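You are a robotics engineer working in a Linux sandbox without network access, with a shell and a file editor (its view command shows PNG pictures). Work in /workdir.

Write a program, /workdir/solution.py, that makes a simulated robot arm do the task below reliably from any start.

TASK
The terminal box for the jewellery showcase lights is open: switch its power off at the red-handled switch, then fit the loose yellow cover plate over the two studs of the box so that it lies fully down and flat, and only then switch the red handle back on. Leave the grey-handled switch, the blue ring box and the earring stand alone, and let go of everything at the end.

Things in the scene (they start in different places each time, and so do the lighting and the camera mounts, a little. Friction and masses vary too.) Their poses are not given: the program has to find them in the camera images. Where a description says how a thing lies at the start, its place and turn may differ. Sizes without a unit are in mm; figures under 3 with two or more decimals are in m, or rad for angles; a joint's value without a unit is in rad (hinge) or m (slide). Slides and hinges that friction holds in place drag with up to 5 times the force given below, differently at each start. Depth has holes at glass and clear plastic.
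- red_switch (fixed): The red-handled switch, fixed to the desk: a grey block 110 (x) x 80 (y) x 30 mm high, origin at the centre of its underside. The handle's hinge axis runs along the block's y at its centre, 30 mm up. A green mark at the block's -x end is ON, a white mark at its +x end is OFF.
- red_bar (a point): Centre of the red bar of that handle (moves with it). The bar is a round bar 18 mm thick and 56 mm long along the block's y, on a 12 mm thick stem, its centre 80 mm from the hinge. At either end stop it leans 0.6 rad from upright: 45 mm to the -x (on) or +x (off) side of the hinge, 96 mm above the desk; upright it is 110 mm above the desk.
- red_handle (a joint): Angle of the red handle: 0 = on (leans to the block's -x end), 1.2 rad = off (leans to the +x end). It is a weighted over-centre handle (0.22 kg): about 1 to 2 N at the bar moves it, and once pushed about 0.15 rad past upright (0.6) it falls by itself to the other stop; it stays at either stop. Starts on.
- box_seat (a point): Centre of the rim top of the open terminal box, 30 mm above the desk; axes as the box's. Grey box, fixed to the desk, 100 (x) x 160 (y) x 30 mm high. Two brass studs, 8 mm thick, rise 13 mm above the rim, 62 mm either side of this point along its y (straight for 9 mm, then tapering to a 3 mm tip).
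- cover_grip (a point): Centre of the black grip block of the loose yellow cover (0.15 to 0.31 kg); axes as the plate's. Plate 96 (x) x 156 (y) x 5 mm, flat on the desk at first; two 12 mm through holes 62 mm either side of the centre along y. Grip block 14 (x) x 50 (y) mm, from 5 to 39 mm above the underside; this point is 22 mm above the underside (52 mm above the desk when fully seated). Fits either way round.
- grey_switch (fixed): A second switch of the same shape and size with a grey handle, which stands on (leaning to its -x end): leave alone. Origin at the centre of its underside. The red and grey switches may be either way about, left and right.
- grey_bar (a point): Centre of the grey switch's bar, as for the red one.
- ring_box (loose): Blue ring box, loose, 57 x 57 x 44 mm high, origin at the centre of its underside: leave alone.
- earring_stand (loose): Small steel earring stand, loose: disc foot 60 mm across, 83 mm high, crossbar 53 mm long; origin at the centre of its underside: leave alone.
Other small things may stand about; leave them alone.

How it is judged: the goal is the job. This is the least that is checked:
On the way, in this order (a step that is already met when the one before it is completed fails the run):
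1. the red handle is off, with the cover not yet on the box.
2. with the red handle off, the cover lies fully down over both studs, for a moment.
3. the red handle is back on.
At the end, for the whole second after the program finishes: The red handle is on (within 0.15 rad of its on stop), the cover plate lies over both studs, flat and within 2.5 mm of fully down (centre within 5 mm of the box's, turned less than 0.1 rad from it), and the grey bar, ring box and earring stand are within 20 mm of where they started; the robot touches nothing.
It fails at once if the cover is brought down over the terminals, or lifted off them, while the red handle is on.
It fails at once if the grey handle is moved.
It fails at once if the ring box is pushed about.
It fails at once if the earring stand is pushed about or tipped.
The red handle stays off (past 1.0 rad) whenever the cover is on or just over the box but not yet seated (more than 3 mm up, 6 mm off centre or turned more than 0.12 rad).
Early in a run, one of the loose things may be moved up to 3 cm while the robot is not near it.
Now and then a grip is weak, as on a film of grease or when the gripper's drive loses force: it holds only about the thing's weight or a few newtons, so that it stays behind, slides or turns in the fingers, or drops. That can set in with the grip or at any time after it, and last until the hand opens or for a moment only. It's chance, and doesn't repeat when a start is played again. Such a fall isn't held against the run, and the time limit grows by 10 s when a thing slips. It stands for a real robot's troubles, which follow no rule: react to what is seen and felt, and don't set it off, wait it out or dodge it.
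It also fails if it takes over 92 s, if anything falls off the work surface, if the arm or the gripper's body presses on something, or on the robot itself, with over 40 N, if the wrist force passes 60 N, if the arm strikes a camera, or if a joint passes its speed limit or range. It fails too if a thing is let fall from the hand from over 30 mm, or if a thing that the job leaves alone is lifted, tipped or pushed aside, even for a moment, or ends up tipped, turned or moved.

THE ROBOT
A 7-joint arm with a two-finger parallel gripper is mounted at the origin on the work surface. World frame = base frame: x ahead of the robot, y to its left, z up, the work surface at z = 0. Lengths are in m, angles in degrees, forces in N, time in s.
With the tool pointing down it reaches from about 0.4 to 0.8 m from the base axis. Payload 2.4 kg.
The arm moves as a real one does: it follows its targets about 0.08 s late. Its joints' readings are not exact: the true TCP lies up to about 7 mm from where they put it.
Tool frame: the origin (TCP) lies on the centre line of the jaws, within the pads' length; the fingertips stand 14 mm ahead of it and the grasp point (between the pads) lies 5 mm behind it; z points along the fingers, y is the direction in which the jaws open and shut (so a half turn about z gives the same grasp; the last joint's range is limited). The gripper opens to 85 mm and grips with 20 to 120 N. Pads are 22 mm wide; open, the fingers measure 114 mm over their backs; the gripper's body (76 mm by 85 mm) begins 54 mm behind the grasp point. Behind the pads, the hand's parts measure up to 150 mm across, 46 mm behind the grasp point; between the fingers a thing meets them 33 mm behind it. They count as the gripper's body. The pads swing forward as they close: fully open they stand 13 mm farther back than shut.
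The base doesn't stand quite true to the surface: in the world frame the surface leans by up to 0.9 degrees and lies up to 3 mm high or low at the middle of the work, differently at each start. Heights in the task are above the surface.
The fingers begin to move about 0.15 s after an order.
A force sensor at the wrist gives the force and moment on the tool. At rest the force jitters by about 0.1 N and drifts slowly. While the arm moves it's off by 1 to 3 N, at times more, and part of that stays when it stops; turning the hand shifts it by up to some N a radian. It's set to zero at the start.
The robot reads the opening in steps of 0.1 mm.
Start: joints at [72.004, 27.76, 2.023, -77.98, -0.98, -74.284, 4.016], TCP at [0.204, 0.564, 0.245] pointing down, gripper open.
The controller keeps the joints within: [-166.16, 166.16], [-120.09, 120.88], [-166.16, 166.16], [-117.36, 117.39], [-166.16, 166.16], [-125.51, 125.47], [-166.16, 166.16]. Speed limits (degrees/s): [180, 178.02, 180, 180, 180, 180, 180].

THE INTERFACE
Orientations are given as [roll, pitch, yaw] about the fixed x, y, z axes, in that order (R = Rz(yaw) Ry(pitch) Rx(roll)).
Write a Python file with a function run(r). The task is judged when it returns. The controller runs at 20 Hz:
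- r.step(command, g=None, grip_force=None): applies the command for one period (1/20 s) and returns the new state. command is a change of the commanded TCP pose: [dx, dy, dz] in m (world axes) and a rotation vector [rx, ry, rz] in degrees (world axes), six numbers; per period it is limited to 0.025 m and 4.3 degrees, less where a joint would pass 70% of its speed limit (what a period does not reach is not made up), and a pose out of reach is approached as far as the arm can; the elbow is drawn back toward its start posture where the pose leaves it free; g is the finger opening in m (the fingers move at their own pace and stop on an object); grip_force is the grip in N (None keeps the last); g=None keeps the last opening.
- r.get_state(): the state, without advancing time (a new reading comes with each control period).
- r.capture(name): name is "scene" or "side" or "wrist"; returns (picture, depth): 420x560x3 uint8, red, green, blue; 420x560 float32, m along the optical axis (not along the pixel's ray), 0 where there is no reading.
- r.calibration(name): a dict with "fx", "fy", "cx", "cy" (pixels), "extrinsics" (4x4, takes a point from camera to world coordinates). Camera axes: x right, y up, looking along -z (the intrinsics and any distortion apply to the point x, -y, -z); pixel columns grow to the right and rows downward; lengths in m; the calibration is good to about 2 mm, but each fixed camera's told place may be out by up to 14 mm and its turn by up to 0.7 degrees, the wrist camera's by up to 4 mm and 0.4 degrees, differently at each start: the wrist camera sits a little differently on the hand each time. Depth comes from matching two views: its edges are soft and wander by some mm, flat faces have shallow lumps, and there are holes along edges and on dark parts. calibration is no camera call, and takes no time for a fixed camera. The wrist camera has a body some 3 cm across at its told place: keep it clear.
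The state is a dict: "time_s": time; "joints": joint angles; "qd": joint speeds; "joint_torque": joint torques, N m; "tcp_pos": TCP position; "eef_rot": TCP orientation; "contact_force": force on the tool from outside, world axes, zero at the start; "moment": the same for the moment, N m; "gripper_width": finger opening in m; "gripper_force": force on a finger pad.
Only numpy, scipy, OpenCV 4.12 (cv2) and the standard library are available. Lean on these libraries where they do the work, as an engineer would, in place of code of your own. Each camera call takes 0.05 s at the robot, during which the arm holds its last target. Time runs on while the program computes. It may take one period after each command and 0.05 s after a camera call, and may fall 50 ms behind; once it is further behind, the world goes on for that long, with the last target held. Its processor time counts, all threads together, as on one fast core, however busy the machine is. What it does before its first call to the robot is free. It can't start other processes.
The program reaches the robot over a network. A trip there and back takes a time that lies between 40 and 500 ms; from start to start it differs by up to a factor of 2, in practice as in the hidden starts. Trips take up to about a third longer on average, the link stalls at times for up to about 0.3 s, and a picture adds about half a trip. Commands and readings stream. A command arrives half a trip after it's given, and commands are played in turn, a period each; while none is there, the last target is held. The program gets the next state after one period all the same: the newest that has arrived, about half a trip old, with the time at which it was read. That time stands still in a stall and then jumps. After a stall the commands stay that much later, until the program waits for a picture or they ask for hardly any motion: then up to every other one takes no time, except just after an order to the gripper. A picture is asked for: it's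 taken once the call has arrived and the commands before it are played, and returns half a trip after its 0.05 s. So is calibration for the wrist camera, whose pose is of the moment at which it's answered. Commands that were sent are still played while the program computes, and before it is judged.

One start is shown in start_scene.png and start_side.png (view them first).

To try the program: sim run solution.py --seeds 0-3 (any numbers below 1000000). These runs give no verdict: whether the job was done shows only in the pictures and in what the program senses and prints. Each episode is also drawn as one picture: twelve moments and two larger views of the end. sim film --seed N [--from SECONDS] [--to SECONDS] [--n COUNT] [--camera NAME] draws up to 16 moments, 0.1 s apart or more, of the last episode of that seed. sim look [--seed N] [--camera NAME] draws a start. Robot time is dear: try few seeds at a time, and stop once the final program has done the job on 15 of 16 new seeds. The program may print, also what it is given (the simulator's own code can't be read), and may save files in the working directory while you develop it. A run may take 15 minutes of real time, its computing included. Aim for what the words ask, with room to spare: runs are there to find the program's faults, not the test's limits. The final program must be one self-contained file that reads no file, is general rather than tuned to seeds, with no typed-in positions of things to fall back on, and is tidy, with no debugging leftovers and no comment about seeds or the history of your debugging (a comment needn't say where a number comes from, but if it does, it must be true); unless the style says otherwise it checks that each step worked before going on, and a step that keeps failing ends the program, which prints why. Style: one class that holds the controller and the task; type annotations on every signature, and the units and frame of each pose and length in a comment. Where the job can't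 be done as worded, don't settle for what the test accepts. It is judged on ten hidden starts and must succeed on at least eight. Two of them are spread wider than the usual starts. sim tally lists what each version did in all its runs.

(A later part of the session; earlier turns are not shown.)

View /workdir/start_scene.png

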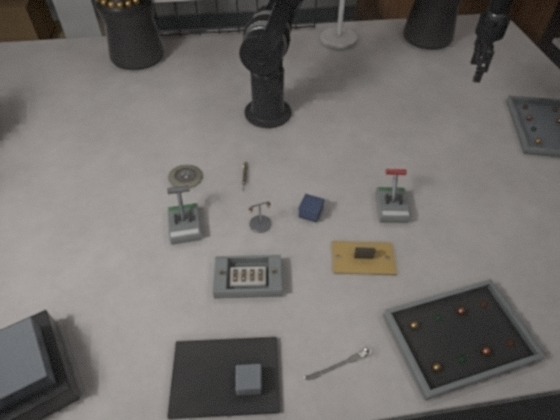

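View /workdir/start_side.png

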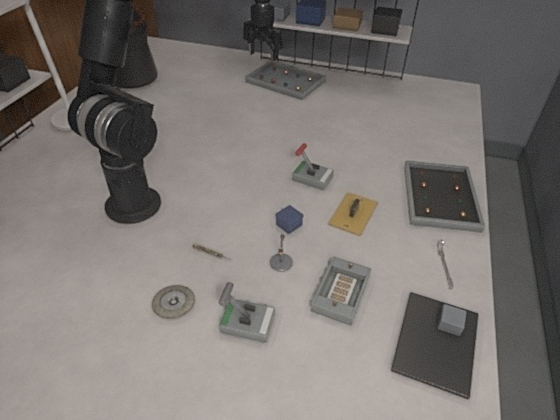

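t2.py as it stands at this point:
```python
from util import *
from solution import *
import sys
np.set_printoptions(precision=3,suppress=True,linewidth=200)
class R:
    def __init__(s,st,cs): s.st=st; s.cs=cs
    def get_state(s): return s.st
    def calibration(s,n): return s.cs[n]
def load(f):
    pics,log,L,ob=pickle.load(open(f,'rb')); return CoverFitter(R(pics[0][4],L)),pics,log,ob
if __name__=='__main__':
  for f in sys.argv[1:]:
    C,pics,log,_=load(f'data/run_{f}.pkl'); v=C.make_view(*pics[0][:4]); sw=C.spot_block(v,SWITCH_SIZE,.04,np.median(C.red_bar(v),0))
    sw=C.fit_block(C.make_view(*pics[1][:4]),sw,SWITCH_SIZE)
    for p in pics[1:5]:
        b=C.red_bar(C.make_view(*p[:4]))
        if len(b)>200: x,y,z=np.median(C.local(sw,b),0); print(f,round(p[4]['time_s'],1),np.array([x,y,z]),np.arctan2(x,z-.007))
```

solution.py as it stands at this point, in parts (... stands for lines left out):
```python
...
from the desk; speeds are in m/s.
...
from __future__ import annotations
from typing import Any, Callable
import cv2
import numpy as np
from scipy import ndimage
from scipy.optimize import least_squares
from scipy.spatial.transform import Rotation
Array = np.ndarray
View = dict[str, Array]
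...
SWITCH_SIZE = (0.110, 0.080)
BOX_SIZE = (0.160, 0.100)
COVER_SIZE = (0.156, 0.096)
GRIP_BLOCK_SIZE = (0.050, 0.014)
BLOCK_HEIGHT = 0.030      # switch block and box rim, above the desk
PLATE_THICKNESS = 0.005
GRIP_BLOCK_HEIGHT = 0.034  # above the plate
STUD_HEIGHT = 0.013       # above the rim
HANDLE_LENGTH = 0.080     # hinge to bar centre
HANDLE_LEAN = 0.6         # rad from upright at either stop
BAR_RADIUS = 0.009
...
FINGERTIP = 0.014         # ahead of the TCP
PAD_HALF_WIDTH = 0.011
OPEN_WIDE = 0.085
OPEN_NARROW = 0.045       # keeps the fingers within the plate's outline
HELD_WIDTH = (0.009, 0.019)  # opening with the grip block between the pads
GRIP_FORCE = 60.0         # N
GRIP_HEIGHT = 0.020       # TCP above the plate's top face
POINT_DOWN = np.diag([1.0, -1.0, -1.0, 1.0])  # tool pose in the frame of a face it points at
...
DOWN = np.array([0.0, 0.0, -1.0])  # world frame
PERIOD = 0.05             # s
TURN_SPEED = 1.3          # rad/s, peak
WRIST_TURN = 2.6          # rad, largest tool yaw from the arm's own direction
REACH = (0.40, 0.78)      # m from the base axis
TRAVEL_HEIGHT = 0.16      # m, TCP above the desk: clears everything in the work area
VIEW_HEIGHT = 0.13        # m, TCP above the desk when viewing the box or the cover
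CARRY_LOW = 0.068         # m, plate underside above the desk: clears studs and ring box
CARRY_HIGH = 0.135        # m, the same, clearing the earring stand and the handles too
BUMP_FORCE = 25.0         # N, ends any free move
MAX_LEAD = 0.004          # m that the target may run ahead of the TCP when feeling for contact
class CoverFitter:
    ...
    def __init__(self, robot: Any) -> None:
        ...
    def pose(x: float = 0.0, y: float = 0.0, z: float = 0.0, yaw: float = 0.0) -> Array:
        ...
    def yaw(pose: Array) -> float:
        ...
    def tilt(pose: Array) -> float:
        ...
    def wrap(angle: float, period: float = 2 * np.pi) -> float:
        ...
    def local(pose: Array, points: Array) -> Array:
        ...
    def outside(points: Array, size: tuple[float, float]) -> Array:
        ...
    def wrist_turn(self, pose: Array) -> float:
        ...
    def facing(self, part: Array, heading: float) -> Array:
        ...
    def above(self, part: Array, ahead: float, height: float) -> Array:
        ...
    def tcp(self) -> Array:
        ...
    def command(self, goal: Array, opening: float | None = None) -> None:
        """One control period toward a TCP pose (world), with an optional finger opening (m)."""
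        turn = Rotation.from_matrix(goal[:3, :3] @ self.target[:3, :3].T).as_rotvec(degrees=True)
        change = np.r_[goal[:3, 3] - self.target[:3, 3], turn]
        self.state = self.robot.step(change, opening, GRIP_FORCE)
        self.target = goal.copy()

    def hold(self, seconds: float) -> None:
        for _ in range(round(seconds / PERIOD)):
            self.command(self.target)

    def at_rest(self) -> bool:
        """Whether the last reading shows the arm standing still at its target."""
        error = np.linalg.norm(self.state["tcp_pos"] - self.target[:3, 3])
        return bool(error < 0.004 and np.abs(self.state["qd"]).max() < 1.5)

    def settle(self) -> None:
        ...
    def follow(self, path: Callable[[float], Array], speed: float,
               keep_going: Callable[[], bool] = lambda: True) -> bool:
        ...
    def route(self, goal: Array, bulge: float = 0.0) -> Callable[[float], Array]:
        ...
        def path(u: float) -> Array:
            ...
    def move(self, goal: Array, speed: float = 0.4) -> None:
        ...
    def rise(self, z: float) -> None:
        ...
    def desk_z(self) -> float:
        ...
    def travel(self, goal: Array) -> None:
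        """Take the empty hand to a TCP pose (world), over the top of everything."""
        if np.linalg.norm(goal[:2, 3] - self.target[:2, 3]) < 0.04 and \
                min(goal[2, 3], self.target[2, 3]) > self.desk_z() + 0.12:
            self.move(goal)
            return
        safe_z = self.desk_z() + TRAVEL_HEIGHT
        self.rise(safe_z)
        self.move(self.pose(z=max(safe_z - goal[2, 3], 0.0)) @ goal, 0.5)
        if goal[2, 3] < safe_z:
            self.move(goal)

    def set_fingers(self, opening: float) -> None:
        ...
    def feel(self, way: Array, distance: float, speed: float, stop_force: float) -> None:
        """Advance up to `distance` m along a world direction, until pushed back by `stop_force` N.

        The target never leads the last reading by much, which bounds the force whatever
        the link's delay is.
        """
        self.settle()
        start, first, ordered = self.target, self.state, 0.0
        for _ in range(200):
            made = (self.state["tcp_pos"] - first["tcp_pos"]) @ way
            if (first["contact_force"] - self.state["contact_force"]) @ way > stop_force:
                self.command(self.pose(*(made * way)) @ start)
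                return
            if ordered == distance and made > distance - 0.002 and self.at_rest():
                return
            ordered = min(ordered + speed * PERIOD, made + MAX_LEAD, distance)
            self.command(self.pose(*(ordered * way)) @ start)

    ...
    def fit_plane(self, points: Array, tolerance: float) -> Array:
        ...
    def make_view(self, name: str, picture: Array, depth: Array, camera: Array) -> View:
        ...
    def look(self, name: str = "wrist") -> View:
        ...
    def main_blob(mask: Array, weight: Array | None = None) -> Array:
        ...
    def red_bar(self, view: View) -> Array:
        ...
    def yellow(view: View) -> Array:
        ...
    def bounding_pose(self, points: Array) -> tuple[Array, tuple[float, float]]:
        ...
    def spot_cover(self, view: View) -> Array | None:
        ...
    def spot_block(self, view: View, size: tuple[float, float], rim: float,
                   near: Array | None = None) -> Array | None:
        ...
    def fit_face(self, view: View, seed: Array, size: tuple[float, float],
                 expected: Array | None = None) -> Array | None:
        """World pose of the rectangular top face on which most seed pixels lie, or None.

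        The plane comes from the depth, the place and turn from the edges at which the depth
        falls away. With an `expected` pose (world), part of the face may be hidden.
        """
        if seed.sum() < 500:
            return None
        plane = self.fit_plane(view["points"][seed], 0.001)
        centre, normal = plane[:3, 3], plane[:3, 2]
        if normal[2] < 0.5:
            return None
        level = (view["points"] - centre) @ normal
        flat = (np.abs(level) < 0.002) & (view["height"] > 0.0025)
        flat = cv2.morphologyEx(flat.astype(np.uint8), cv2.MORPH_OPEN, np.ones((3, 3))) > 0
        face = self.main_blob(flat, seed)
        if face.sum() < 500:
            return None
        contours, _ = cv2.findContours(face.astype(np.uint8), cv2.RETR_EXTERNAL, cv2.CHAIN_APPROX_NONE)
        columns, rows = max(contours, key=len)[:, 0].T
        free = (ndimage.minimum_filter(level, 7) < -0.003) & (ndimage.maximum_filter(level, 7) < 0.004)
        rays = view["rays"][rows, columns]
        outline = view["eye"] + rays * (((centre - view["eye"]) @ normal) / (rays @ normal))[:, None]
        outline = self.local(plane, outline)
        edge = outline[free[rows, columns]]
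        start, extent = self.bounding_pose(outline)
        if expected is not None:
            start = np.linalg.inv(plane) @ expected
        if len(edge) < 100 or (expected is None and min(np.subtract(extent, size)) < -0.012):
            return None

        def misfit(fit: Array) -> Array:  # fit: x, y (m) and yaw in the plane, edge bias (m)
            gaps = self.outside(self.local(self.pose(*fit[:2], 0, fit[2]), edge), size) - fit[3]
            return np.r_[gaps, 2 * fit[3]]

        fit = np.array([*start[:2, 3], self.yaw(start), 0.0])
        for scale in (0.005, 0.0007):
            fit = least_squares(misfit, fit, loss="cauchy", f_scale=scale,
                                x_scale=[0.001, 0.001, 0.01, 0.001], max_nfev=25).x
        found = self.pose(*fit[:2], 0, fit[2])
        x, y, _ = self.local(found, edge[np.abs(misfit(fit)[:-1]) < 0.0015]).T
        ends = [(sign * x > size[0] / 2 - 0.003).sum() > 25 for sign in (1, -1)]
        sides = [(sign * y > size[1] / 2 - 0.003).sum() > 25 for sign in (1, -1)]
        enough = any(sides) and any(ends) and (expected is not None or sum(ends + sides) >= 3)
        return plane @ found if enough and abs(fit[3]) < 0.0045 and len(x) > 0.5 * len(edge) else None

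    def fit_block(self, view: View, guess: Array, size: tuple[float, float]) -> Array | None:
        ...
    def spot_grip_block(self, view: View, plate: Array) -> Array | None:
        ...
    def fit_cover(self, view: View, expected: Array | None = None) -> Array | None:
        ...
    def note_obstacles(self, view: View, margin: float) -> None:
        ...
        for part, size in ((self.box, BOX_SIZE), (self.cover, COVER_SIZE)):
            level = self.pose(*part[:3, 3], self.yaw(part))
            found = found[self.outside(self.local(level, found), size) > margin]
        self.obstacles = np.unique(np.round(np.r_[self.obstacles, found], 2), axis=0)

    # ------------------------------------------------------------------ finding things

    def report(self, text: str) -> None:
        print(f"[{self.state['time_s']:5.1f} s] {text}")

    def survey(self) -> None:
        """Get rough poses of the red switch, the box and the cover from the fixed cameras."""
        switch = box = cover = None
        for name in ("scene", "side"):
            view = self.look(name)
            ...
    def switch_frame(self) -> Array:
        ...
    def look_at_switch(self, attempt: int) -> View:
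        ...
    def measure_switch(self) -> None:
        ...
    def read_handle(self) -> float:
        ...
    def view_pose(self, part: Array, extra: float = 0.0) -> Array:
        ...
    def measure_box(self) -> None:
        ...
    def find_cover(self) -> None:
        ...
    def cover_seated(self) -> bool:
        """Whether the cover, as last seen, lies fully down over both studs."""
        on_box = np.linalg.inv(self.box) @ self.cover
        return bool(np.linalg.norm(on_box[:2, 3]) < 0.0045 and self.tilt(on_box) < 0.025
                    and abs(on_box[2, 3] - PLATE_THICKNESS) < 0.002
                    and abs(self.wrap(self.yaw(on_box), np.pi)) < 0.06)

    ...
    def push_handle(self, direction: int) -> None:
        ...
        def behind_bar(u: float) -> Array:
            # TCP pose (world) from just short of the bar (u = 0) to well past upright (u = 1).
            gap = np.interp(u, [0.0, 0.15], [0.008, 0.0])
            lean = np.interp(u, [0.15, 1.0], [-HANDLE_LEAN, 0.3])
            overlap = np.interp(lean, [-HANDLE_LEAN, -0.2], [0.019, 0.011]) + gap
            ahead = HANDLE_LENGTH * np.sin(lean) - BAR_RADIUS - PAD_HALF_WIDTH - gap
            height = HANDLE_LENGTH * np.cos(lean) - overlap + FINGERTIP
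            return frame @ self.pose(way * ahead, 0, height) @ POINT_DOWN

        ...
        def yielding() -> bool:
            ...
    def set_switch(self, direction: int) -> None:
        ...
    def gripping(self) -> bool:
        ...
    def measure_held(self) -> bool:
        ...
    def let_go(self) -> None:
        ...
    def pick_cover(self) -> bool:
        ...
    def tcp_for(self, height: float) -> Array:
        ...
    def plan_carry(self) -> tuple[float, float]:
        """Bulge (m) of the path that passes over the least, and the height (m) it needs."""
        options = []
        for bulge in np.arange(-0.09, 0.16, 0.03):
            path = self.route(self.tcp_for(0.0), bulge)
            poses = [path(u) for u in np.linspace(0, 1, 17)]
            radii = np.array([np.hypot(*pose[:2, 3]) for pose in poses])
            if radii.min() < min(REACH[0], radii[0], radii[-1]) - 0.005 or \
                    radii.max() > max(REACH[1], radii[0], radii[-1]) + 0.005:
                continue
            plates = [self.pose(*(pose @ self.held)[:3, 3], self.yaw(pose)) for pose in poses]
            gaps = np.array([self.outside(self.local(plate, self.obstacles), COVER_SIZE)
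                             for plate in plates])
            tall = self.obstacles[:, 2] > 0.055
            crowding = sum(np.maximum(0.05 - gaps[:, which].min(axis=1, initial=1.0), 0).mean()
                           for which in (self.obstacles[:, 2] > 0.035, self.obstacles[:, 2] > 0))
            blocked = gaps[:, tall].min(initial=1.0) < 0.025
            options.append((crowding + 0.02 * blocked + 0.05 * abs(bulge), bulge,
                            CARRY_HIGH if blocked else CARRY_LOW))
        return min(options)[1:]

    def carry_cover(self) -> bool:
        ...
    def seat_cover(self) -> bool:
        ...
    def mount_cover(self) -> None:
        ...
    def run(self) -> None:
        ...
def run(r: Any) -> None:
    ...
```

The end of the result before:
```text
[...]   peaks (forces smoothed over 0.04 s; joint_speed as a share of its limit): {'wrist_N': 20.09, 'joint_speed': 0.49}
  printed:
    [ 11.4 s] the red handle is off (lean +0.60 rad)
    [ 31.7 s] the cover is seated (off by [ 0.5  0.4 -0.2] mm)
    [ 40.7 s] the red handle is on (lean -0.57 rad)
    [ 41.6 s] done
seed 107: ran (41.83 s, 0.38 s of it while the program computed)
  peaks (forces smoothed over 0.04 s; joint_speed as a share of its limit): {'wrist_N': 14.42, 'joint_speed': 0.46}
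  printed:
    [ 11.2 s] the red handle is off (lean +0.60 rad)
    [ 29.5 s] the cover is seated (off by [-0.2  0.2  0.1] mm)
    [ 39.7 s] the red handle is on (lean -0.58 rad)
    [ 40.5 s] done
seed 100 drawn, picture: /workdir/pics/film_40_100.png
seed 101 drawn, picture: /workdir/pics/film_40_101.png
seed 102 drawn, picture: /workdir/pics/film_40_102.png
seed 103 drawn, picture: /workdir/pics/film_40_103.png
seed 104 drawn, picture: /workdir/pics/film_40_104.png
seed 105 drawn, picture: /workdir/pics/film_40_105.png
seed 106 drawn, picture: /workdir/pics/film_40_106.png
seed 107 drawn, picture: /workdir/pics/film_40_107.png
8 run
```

```bash
cd /workdir; python3 - <<'E'
from t2 import *
t=[]
for f in ['380439363','151079731','109984365','280015321','573596557','668809823','913715370','692981180']:
    C,pics,log,ob=load(f'data/run_{f}.pkl'); im=np.full((420,560,3),255,np.uint8)
    px=lambda p:(int(280+p[1]*550),int((p[0]-.2)*550))
    for o in ob[np.argsort(ob[:,2])]: cv2.circle(im,px(o),3,(0,0,255) if o[2]>.055 else (255,0,0) if o[2]>.035 else (170,170,170),-1)
    for s,g in log[::2]:
        if .009<s['gripper_width']<.014 and s['gripper_force']>30:
            c=np.array([px((g@[a*.078,b*.048,0,1])) for a,b in((1,1),(1,-1),(-1,-1),(-1,1))]); cv2.polylines(im,[c],True,(0,190,220))
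    t.append(cv2.resize(np.vstack([pics[0][1][100:350,:,::-1],im]),None,fx=.75,fy=.75))
cv2.imwrite('m.png',np.vstack([np.hstack(t[:4]),np.hstack(t[4:])]))
e=[cv2.resize(cv2.imread(f'pics/film_40_{i}.png')[675:],None,fx=.7,fy=.7) for i in range(100,108)]
cv2.imwrite('m1.png',np.vstack([np.hstack(e[i:i+2]) for i in (0,2,4,6)]))
E
```

View /workdir/m.png

View /workdir/m1.png

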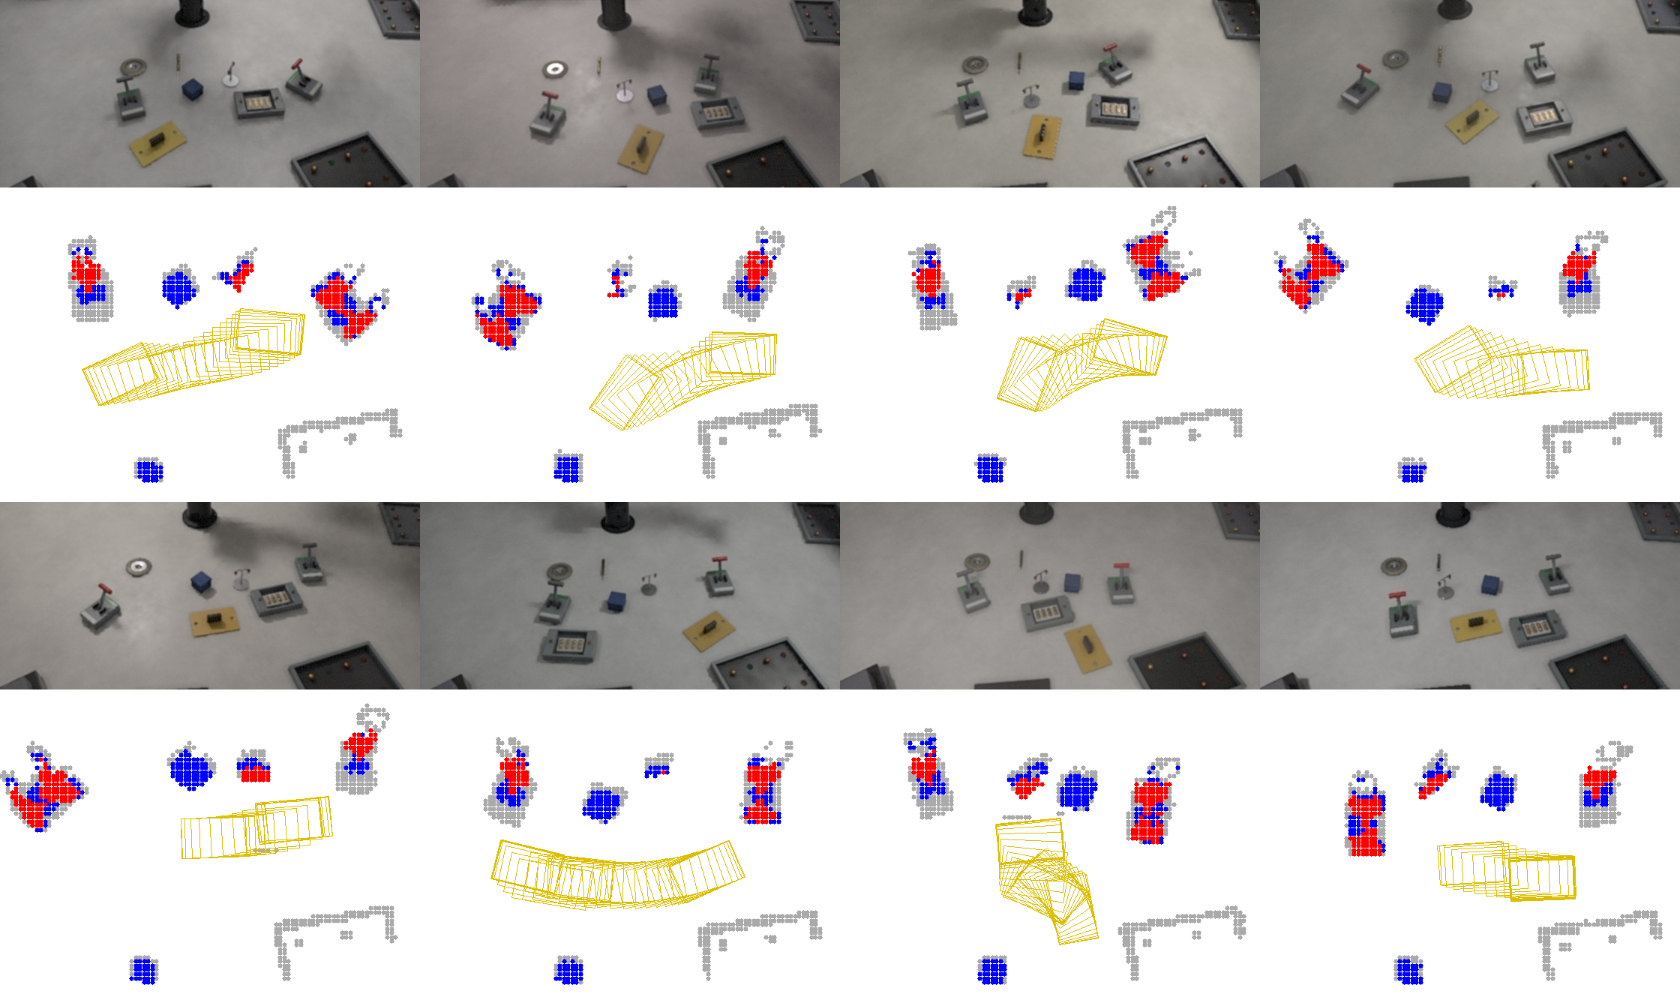

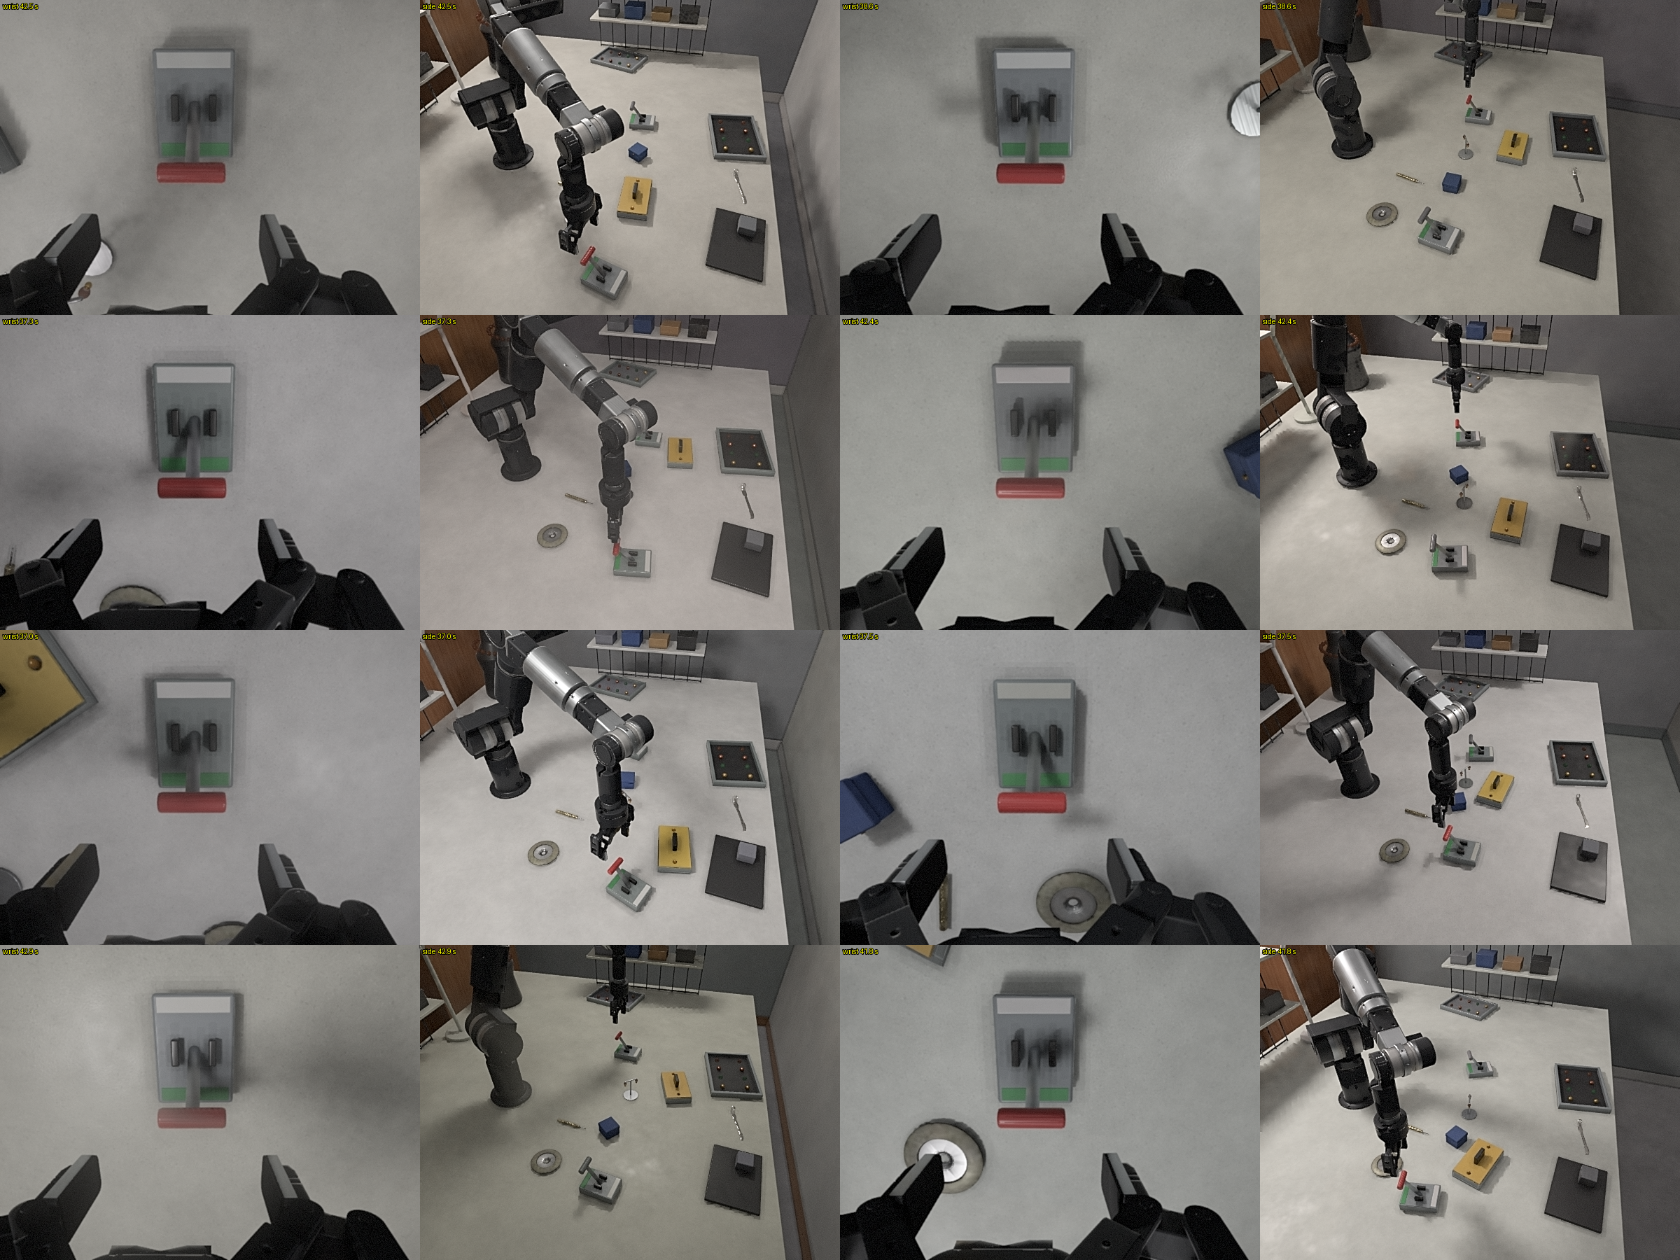

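```bash
cd /workdir; python3 - <<'E'
s=open('/workdir/solution.py').read()
old=s[s.index("            tall = self.obstacles[:, 2] > 0.055"):s.index("            options.append((crowding")]
s=s.replace(old,'''            # Gaps (m) along the path to things above three heights. Thin things look lower
            # and farther off than they are, so those of middling height get a wide berth too.
            low, middling, tall = (gaps[:, self.obstacles[:, 2] > height].min(axis=1, initial=1.0)
                                   for height in (0.0, 0.035, 0.055))
            crowding = np.mean(np.maximum(0.05 - low, 0) + np.maximum(0.08 - middling, 0))
            blocked = tall.min() < 0.025 or middling.min() < 0.01
''')
s=s.replace('''        error = np.linalg.norm(self.state["tcp_pos"] - self.target[:3, 3])
        return bool(error < 0.004 and np.abs(self.state["qd"]).max() < 1.5)
''','''        error = np.linalg.norm(self.state["tcp_pos"] - self.target[:3, 3])  # m
        joint_speed = np.abs(self.state["qd"]).max()  # degrees/s
        return bool(error < 0.004 and joint_speed < 1.5)
''')
s=s.replace('''    def hold(self, seconds: float) -> None:
''','''    def hold(self, seconds: float) -> None:
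        """Keep the target where it is."""
''').replace('''    def report(self, text: str) -> None:
''','''    def report(self, text: str) -> None:
        """Print a line with the robot's time."""
''')
s=s.replace('''        safe_z = self.desk_z() + TRAVEL_HEIGHT
''','''        safe_z = self.desk_z() + TRAVEL_HEIGHT  # m, world z
''').replace('''        start, first, ordered = self.target, self.state, 0.0
''','''        start, first = self.target, self.state  # TCP pose (world) and reading at the outset
        ordered = 0.0  # m along the way, as is `made`
''').replace('''        on_box = np.linalg.inv(self.box) @ self.cover
''','''        on_box = np.linalg.inv(self.box) @ self.cover  # cover pose in the rim's frame (m, rad)
''').replace('''        level = (view["points"] - centre) @ normal
''','''        level = (view["points"] - centre) @ normal  # m above the face
''').replace('''        outline = self.local(plane, outline)
''','''        outline = self.local(plane, outline)  # m, in the plane's frame
''').replace('''(u = 0) to well past upright (u = 1).
''','''(u = 0) to well past upright (u = 1).
            # In the switch's frame (m): `gap` is left between pads and bar, and the fingertips
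            # reach `overlap` below the bar's axis.
''').replace("radii = np.array([np.hypot(*pose[:2, 3]) for pose in poses])","radii = np.array([np.hypot(*pose[:2, 3]) for pose in poses])  # m from the base axis")
open('/workdir/solution.py','w').write(s)
E
sim run solution.py --seeds 200-207 | grep -v drawn
```

```text
seed 200: ran (37.63 s, 0.35 s of it while the program computed)
  peaks (forces smoothed over 0.04 s; joint_speed as a share of its limit): {'wrist_N': 14.84, 'joint_speed': 0.24}
  printed:
    [ 11.3 s] the red handle is off (lean +0.59 rad)
    [ 27.8 s] the cover is seated (off by [-1.  -0.5 -0.3] mm)
    [ 35.5 s] the red handle is on (lean -0.57 rad)
    [ 36.3 s] done
seed 201: ran (37.3 s, 0.55 s of it while the program computed)
  peaks (forces smoothed over 0.04 s; joint_speed as a share of its limit): {'wrist_N': 17.42, 'joint_speed': 0.27}
  printed:
    [ 12.8 s] the red handle is off (lean +0.59 rad)
    [ 28.0 s] the cover is seated (off by [-0.2 -0.5 -0.6] mm)
    [ 35.1 s] the red handle is on (lean -0.58 rad)
    [ 35.9 s] done
seed 202: ran (38.56 s, 0.3 s of it while the program computed)
  peaks (forces smoothed over 0.04 s; joint_speed as a share of its limit): {'wrist_N': 13.78, 'joint_speed': 0.58}
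  printed:
    [ 10.7 s] the red handle is off (lean +0.59 rad)
    [ 28.0 s] the cover is seated (off by [0.  0.  0.2] mm)
    [ 36.4 s] the red handle is on (lean -0.58 rad)
    [ 37.2 s] done
seed 203: ran (38.86 s, 0.56 s of it while the program computed)
  peaks (forces smoothed over 0.04 s; joint_speed as a share of its limit): {'wrist_N': 14.46, 'joint_speed': 0.5}
  printed:
    [ 11.2 s] the red handle is off (lean +0.61 rad)
    [ 28.8 s] the cover is seated (off by [-0.1  0.3  0. ] mm)
    [ 36.7 s] the red handle is on (lean -0.57 rad)
    [ 37.5 s] done
seed 204: ran (36.47 s, 0.42 s of it while the program computed)
  peaks (forces smoothed over 0.04 s; joint_speed as a share of its limit): {'wrist_N': 16.77, 'joint_speed': 0.23}
  printed:
    [ 11.7 s] the red handle is off (lean +0.60 rad)
    [ 27.0 s] the cover is seated (off by [ 0.3 -0.5 -0.6] mm)
    [ 34.3 s] the red handle is on (lean -0.57 rad)
    [ 35.1 s] done
seed 205: ran (39.14 s, 0.17 s of it while the program computed)
  peaks (forces smoothed over 0.04 s; joint_speed as a share of its limit): {'wrist_N': 17.6, 'joint_speed': 0.28}
  printed:
    [ 11.6 s] the red handle is off (lean +0.59 rad)
    [ 28.2 s] the cover is seated (off by [-0.1 -0.5 -0.3] mm)
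    [ 36.8 s] the red handle is on (lean -0.58 rad)
    [ 37.6 s] done
seed 206: ran (39.54 s, 0.28 s of it while the program computed)
  peaks (forces smoothed over 0.04 s; joint_speed as a share of its limit): {'wrist_N': 17.28, 'joint_speed': 0.3}
  printed:
    [ 11.8 s] the red handle is off (lean +0.60 rad)
    [ 28.6 s] the cover is seated (off by [ 0.1 -0.3 -0.3] mm)
    [ 37.3 s] the red handle is on (lean -0.57 rad)
    [ 38.2 s] done
seed 207: ran (46.99 s, 0.78 s of it while the program computed)
  peaks (forces smoothed over 0.04 s; joint_speed as a share of its limit): {'wrist_N': 15.33, 'joint_speed': 0.59}
  printed:
    [ 11.0 s] the red handle is off (lean +0.59 rad)
    [ 20.9 s] the grip did not hold
    [ 35.8 s] the cover is seated (off by [ 0.2  0.2 -0.3] mm)
    [ 44.8 s] the red handle is on (lean -0.59 rad)
    [ 45.6 s] done
8 run
```

```bash
cd /workdir; sim run solution.py --seeds 208-215 | grep -v drawn; sim film --seed 207 --from 17.5 --to 23 --n 12 --camera wrist; ls pics | grep _20[07]
```

```text
seed 208: ran (43.17 s, 0.55 s of it while the program computed)
  peaks (forces smoothed over 0.04 s; joint_speed as a share of its limit): {'wrist_N': 17.63, 'joint_speed': 0.49}
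  printed:
    [ 14.2 s] the red handle is off (lean +0.59 rad)
    [ 31.6 s] the cover is seated (off by [ 0.2  0.5 -0.1] mm)
    [ 41.0 s] the red handle is on (lean -0.58 rad)
    [ 41.8 s] done
seed 209: ran (42.46 s, 0.39 s of it while the program computed)
  peaks (forces smoothed over 0.04 s; joint_speed as a share of its limit): {'wrist_N': 11.82, 'joint_speed': 0.48}
  printed:
    [ 11.8 s] the red handle is off (lean +0.60 rad)
    [ 31.7 s] the cover is seated (off by [ 0.3  0.1 -0.5] mm)
    [ 40.3 s] the red handle is on (lean -0.57 rad)
    [ 41.1 s] done
seed 210: ran (37.89 s, 0.54 s of it while the program computed)
  peaks (forces smoothed over 0.04 s; joint_speed as a share of its limit): {'wrist_N': 19.27, 'joint_speed': 0.54}
  printed:
    [  9.5 s] the red handle is off (lean +0.60 rad)
    [ 27.3 s] the cover is seated (off by [-0.3  0.2  0.1] mm)
    [ 35.8 s] the red handle is on (lean -0.58 rad)
    [ 36.5 s] done
seed 211: ran (37.09 s, 0.33 s of it while the program computed)
  peaks (forces smoothed over 0.04 s; joint_speed as a share of its limit): {'wrist_N': 19.09, 'joint_speed': 0.25}
  printed:
    [ 11.8 s] the red handle is off (lean +0.60 rad)
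    [ 27.3 s] the cover is seated (off by [ 0.2 -0.4 -0.2] mm)
    [ 34.9 s] the red handle is on (lean -0.57 rad)
    [ 35.8 s] done
seed 212: ran (35.33 s, 0.23 s of it while the program computed)
  peaks (forces smoothed over 0.04 s; joint_speed as a share of its limit): {'wrist_N': 10.88, 'joint_speed': 0.59}
  printed:
    [  9.8 s] the red handle is off (lean +0.59 rad)
    [ 25.9 s] the cover is seated (off by [-0.3 -0.4 -0.2] mm)
    [ 33.1 s] the red handle is on (lean -0.58 rad)
    [ 34.0 s] done
seed 213: ran (33.84 s, 0.53 s of it while the program computed)
  peaks (forces smoothed over 0.04 s; joint_speed as a share of its limit): {'wrist_N': 16.95, 'joint_speed': 0.6}
  printed:
    [  9.3 s] the red handle is off (lean +0.59 rad)
    [ 24.2 s] the cover is seated (off by [ 0.5 -0.3 -0.4] mm)
    [ 31.7 s] the red handle is on (lean -0.58 rad)
    [ 32.5 s] done
seed 214: ran (39.3 s, 0.54 s of it while the program computed)
  peaks (forces smoothed over 0.04 s; joint_speed as a share of its limit): {'wrist_N': 15.24, 'joint_speed': 0.56}
  printed:
    [ 12.2 s] the red handle is off (lean +0.60 rad)
    [ 29.6 s] the cover is seated (off by [ 0.1  0.1 -0.2] mm)
    [ 37.1 s] the red handle is on (lean -0.57 rad)
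    [ 37.9 s] done
seed 215: ran (43.34 s, 0.63 s of it while the program computed)
  peaks (forces smoothed over 0.04 s; joint_speed as a share of its limit): {'wrist_N': 14.49, 'joint_speed': 0.5}
  printed:
    [ 10.9 s] the red handle is off (lean +0.60 rad)
    [ 20.5 s] the grip did not hold
    [ 33.8 s] the cover is seated (off by [ 0.3  0.2 -0.3] mm)
    [ 41.1 s] the red handle is on (lean -0.57 rad)
    [ 42.0 s] done
8 run
picture: /workdir/pics/part_2_207.png
film_48_200.png
film_48_207.png
part_2_207.png
```

```bash
cd /workdir; python3 - <<'E'
import cv2,glob,numpy as np
t=[]
for s in range(200,216):
    im=cv2.imread(glob.glob(f'pics/film_*_{s}.png')[0])
    a=im[40:190,50:270]; b=im[490:640,950:1170]
    t.append(cv2.resize(np.hstack([a,b]),None,fx=1.35,fy=1.35))
t+= [np.zeros_like(t[0])]*2
cv2.imwrite('m.png',np.vstack([np.hstack(t[i:i+3]) for i in range(0,18,3)]))
E
sim tally; grep -n -i "seed\|debug" solution.py | head -20
```

View /workdir/m.png

View /workdir/pics/part_2_207.png

```text
version 1, probe.py: 6 runs, on seeds 1-6; peak wrist force 0 N, highest fall 0 mm, largest shift of a thing to be left alone 0 mm
version 2, probe.py: 3 runs, on seeds 1-3; peak wrist force 26 N, highest fall 0 mm, largest shift of a thing to be left alone 0 mm
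version 3, dev.py: 3 runs, on seeds 1-3; peak wrist force 28 N, highest fall 0 mm, largest shift of a thing to be left alone 0 mm
version 4, dev.py: 4 runs, on seeds 1,4-6; peak wrist force 10 N, highest fall 0 mm, largest shift of a thing to be left alone 0 mm
version 5, dev.py: 6 runs, on seeds 1,4,7-10; peak wrist force 12 N, highest fall 0 mm, largest shift of a thing to be left alone 0 mm
version 6, dev.py: 4 runs, on seeds 1,4,9-10; peak wrist force 18 N, highest fall 0 mm, largest shift of a thing to be left alone 0 mm
version 7, dev.py: 2 runs, on seeds 11-12; peak wrist force 15 N, highest fall 23 mm, largest shift of a thing to be left alone 0 mm
version 8, dev.py: 1 runs, on seeds 12; peak wrist force 16 N, highest fall 15 mm, largest shift of a thing to be left alone 0 mm
version 9, dev.py: 2 runs, on seeds 13-14; peak wrist force 19 N, highest fall 25 mm, largest shift of a thing to be left alone 0 mm
version 10, dev.py: 1 runs, on seeds 15; peak wrist force 12 N, highest fall 4 mm, largest shift of a thing to be left alone 0 mm
version 11, solution.py: 8 runs, on seeds 100-107; peak wrist force 20 N, highest fall 0 mm, largest shift of a thing to be left alone 0 mm
version 12, solution.py as it stands: 16 runs, on seeds 200-215; peak wrist force 19 N, highest fall 0 mm, largest shift of a thing to be left alone 0 mm
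376:    def fit_face(self, view: View, seed: Array, size: tuple[float, float],
378:        """World pose of the rectangular top face on which most seed pixels lie, or None.
383:        if seed.sum() < 500:
385:        plane = self.fit_plane(view["points"][seed], 0.001)
392:        face = self.main_blob(flat, seed)
```

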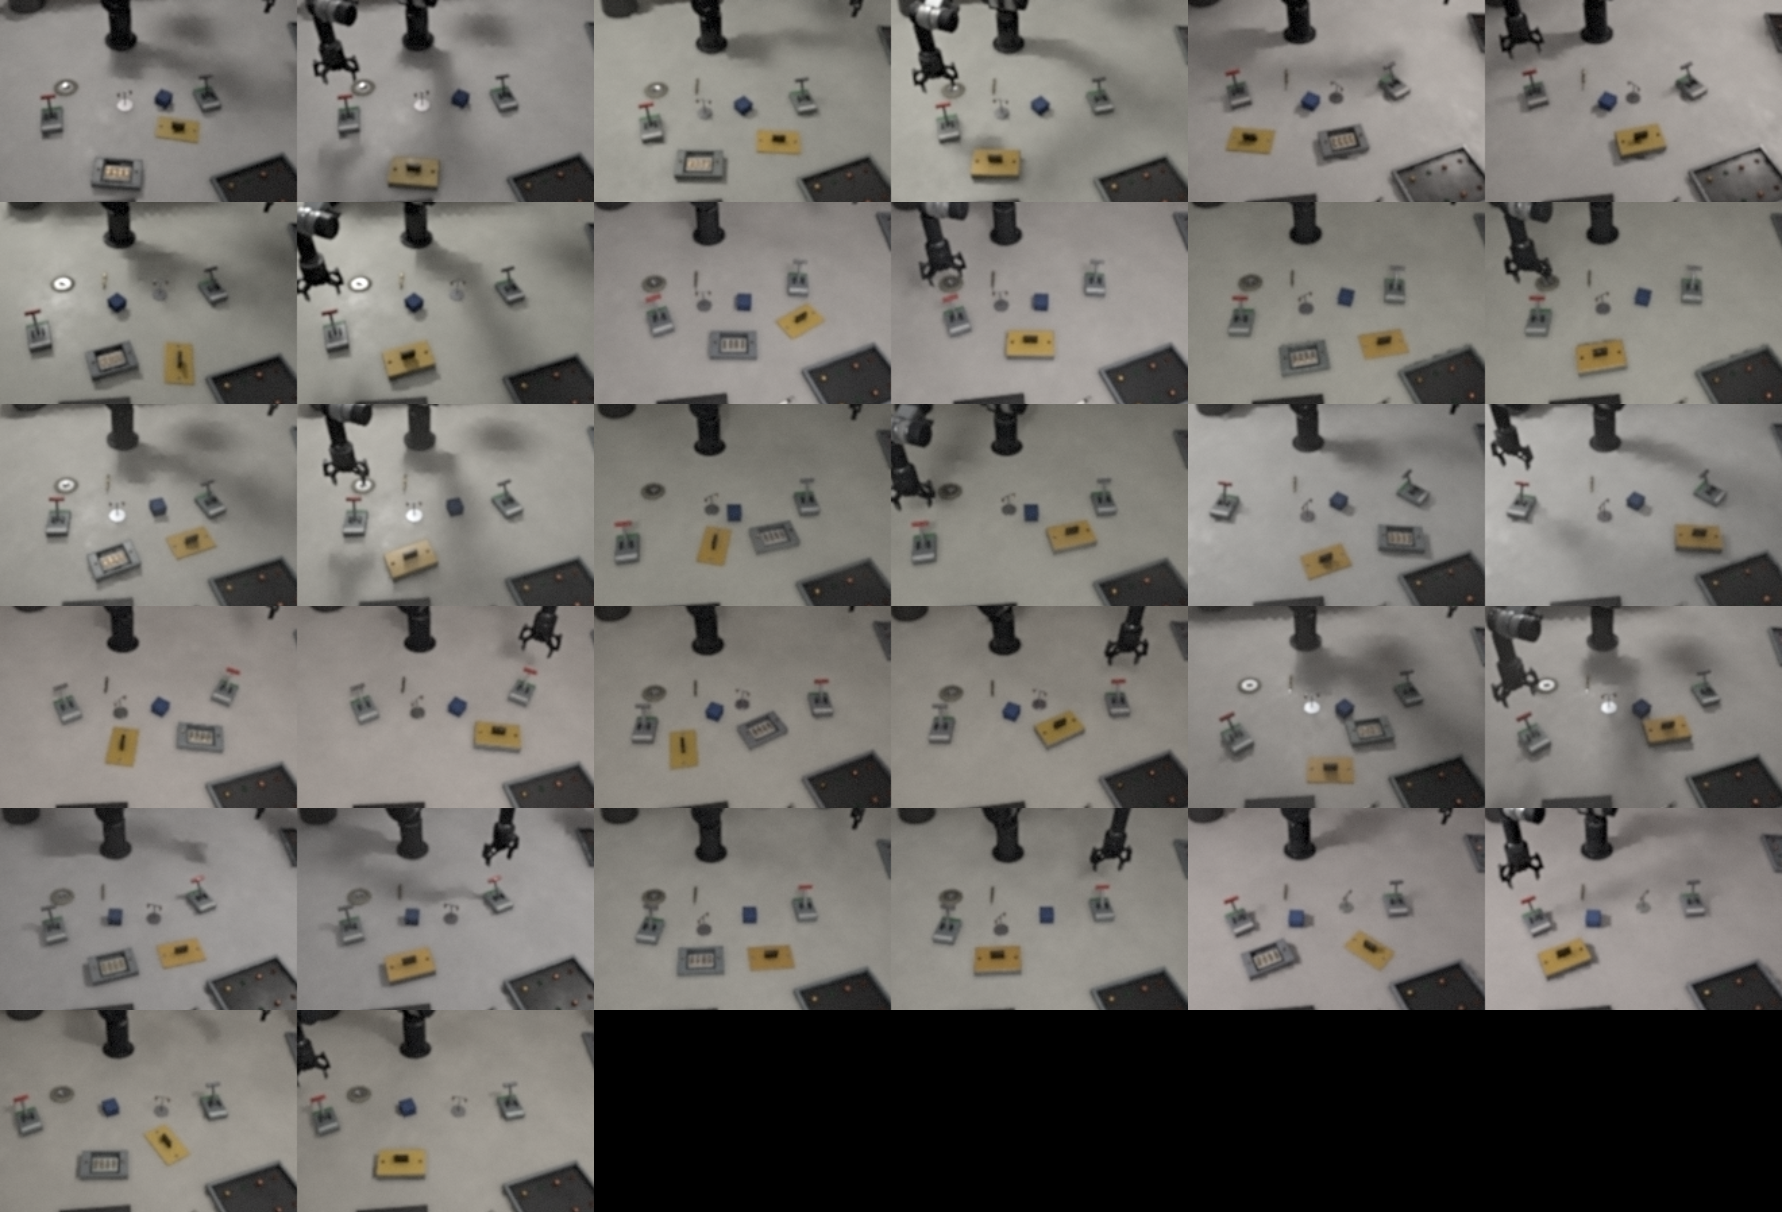

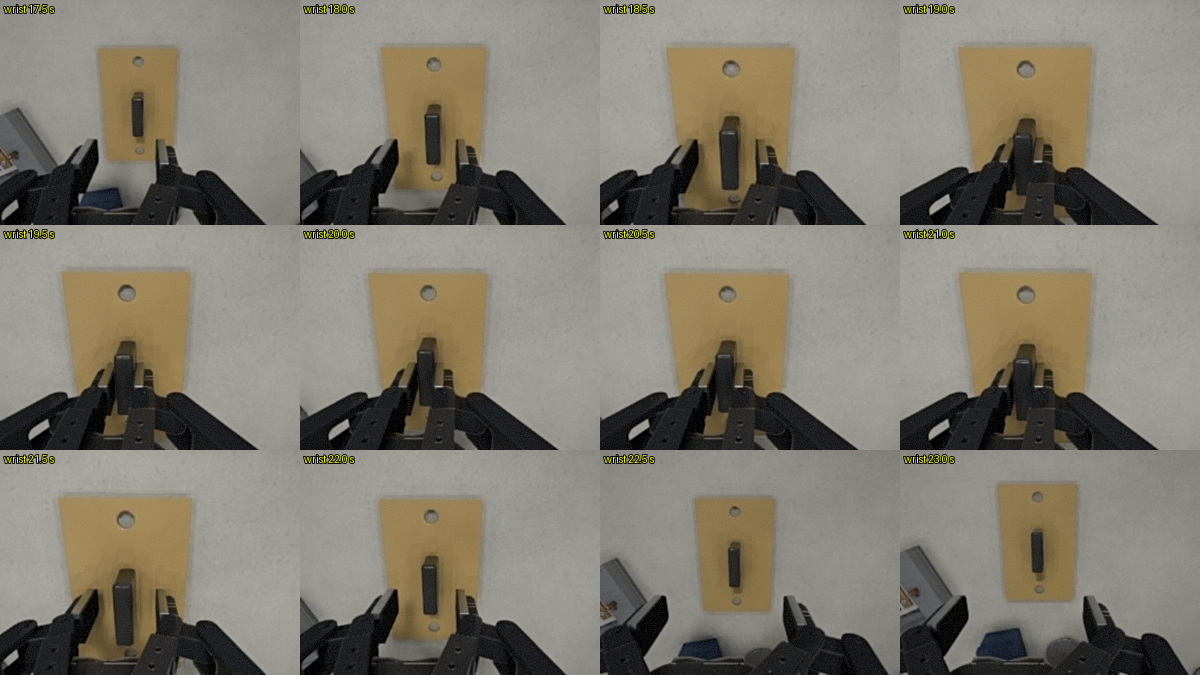

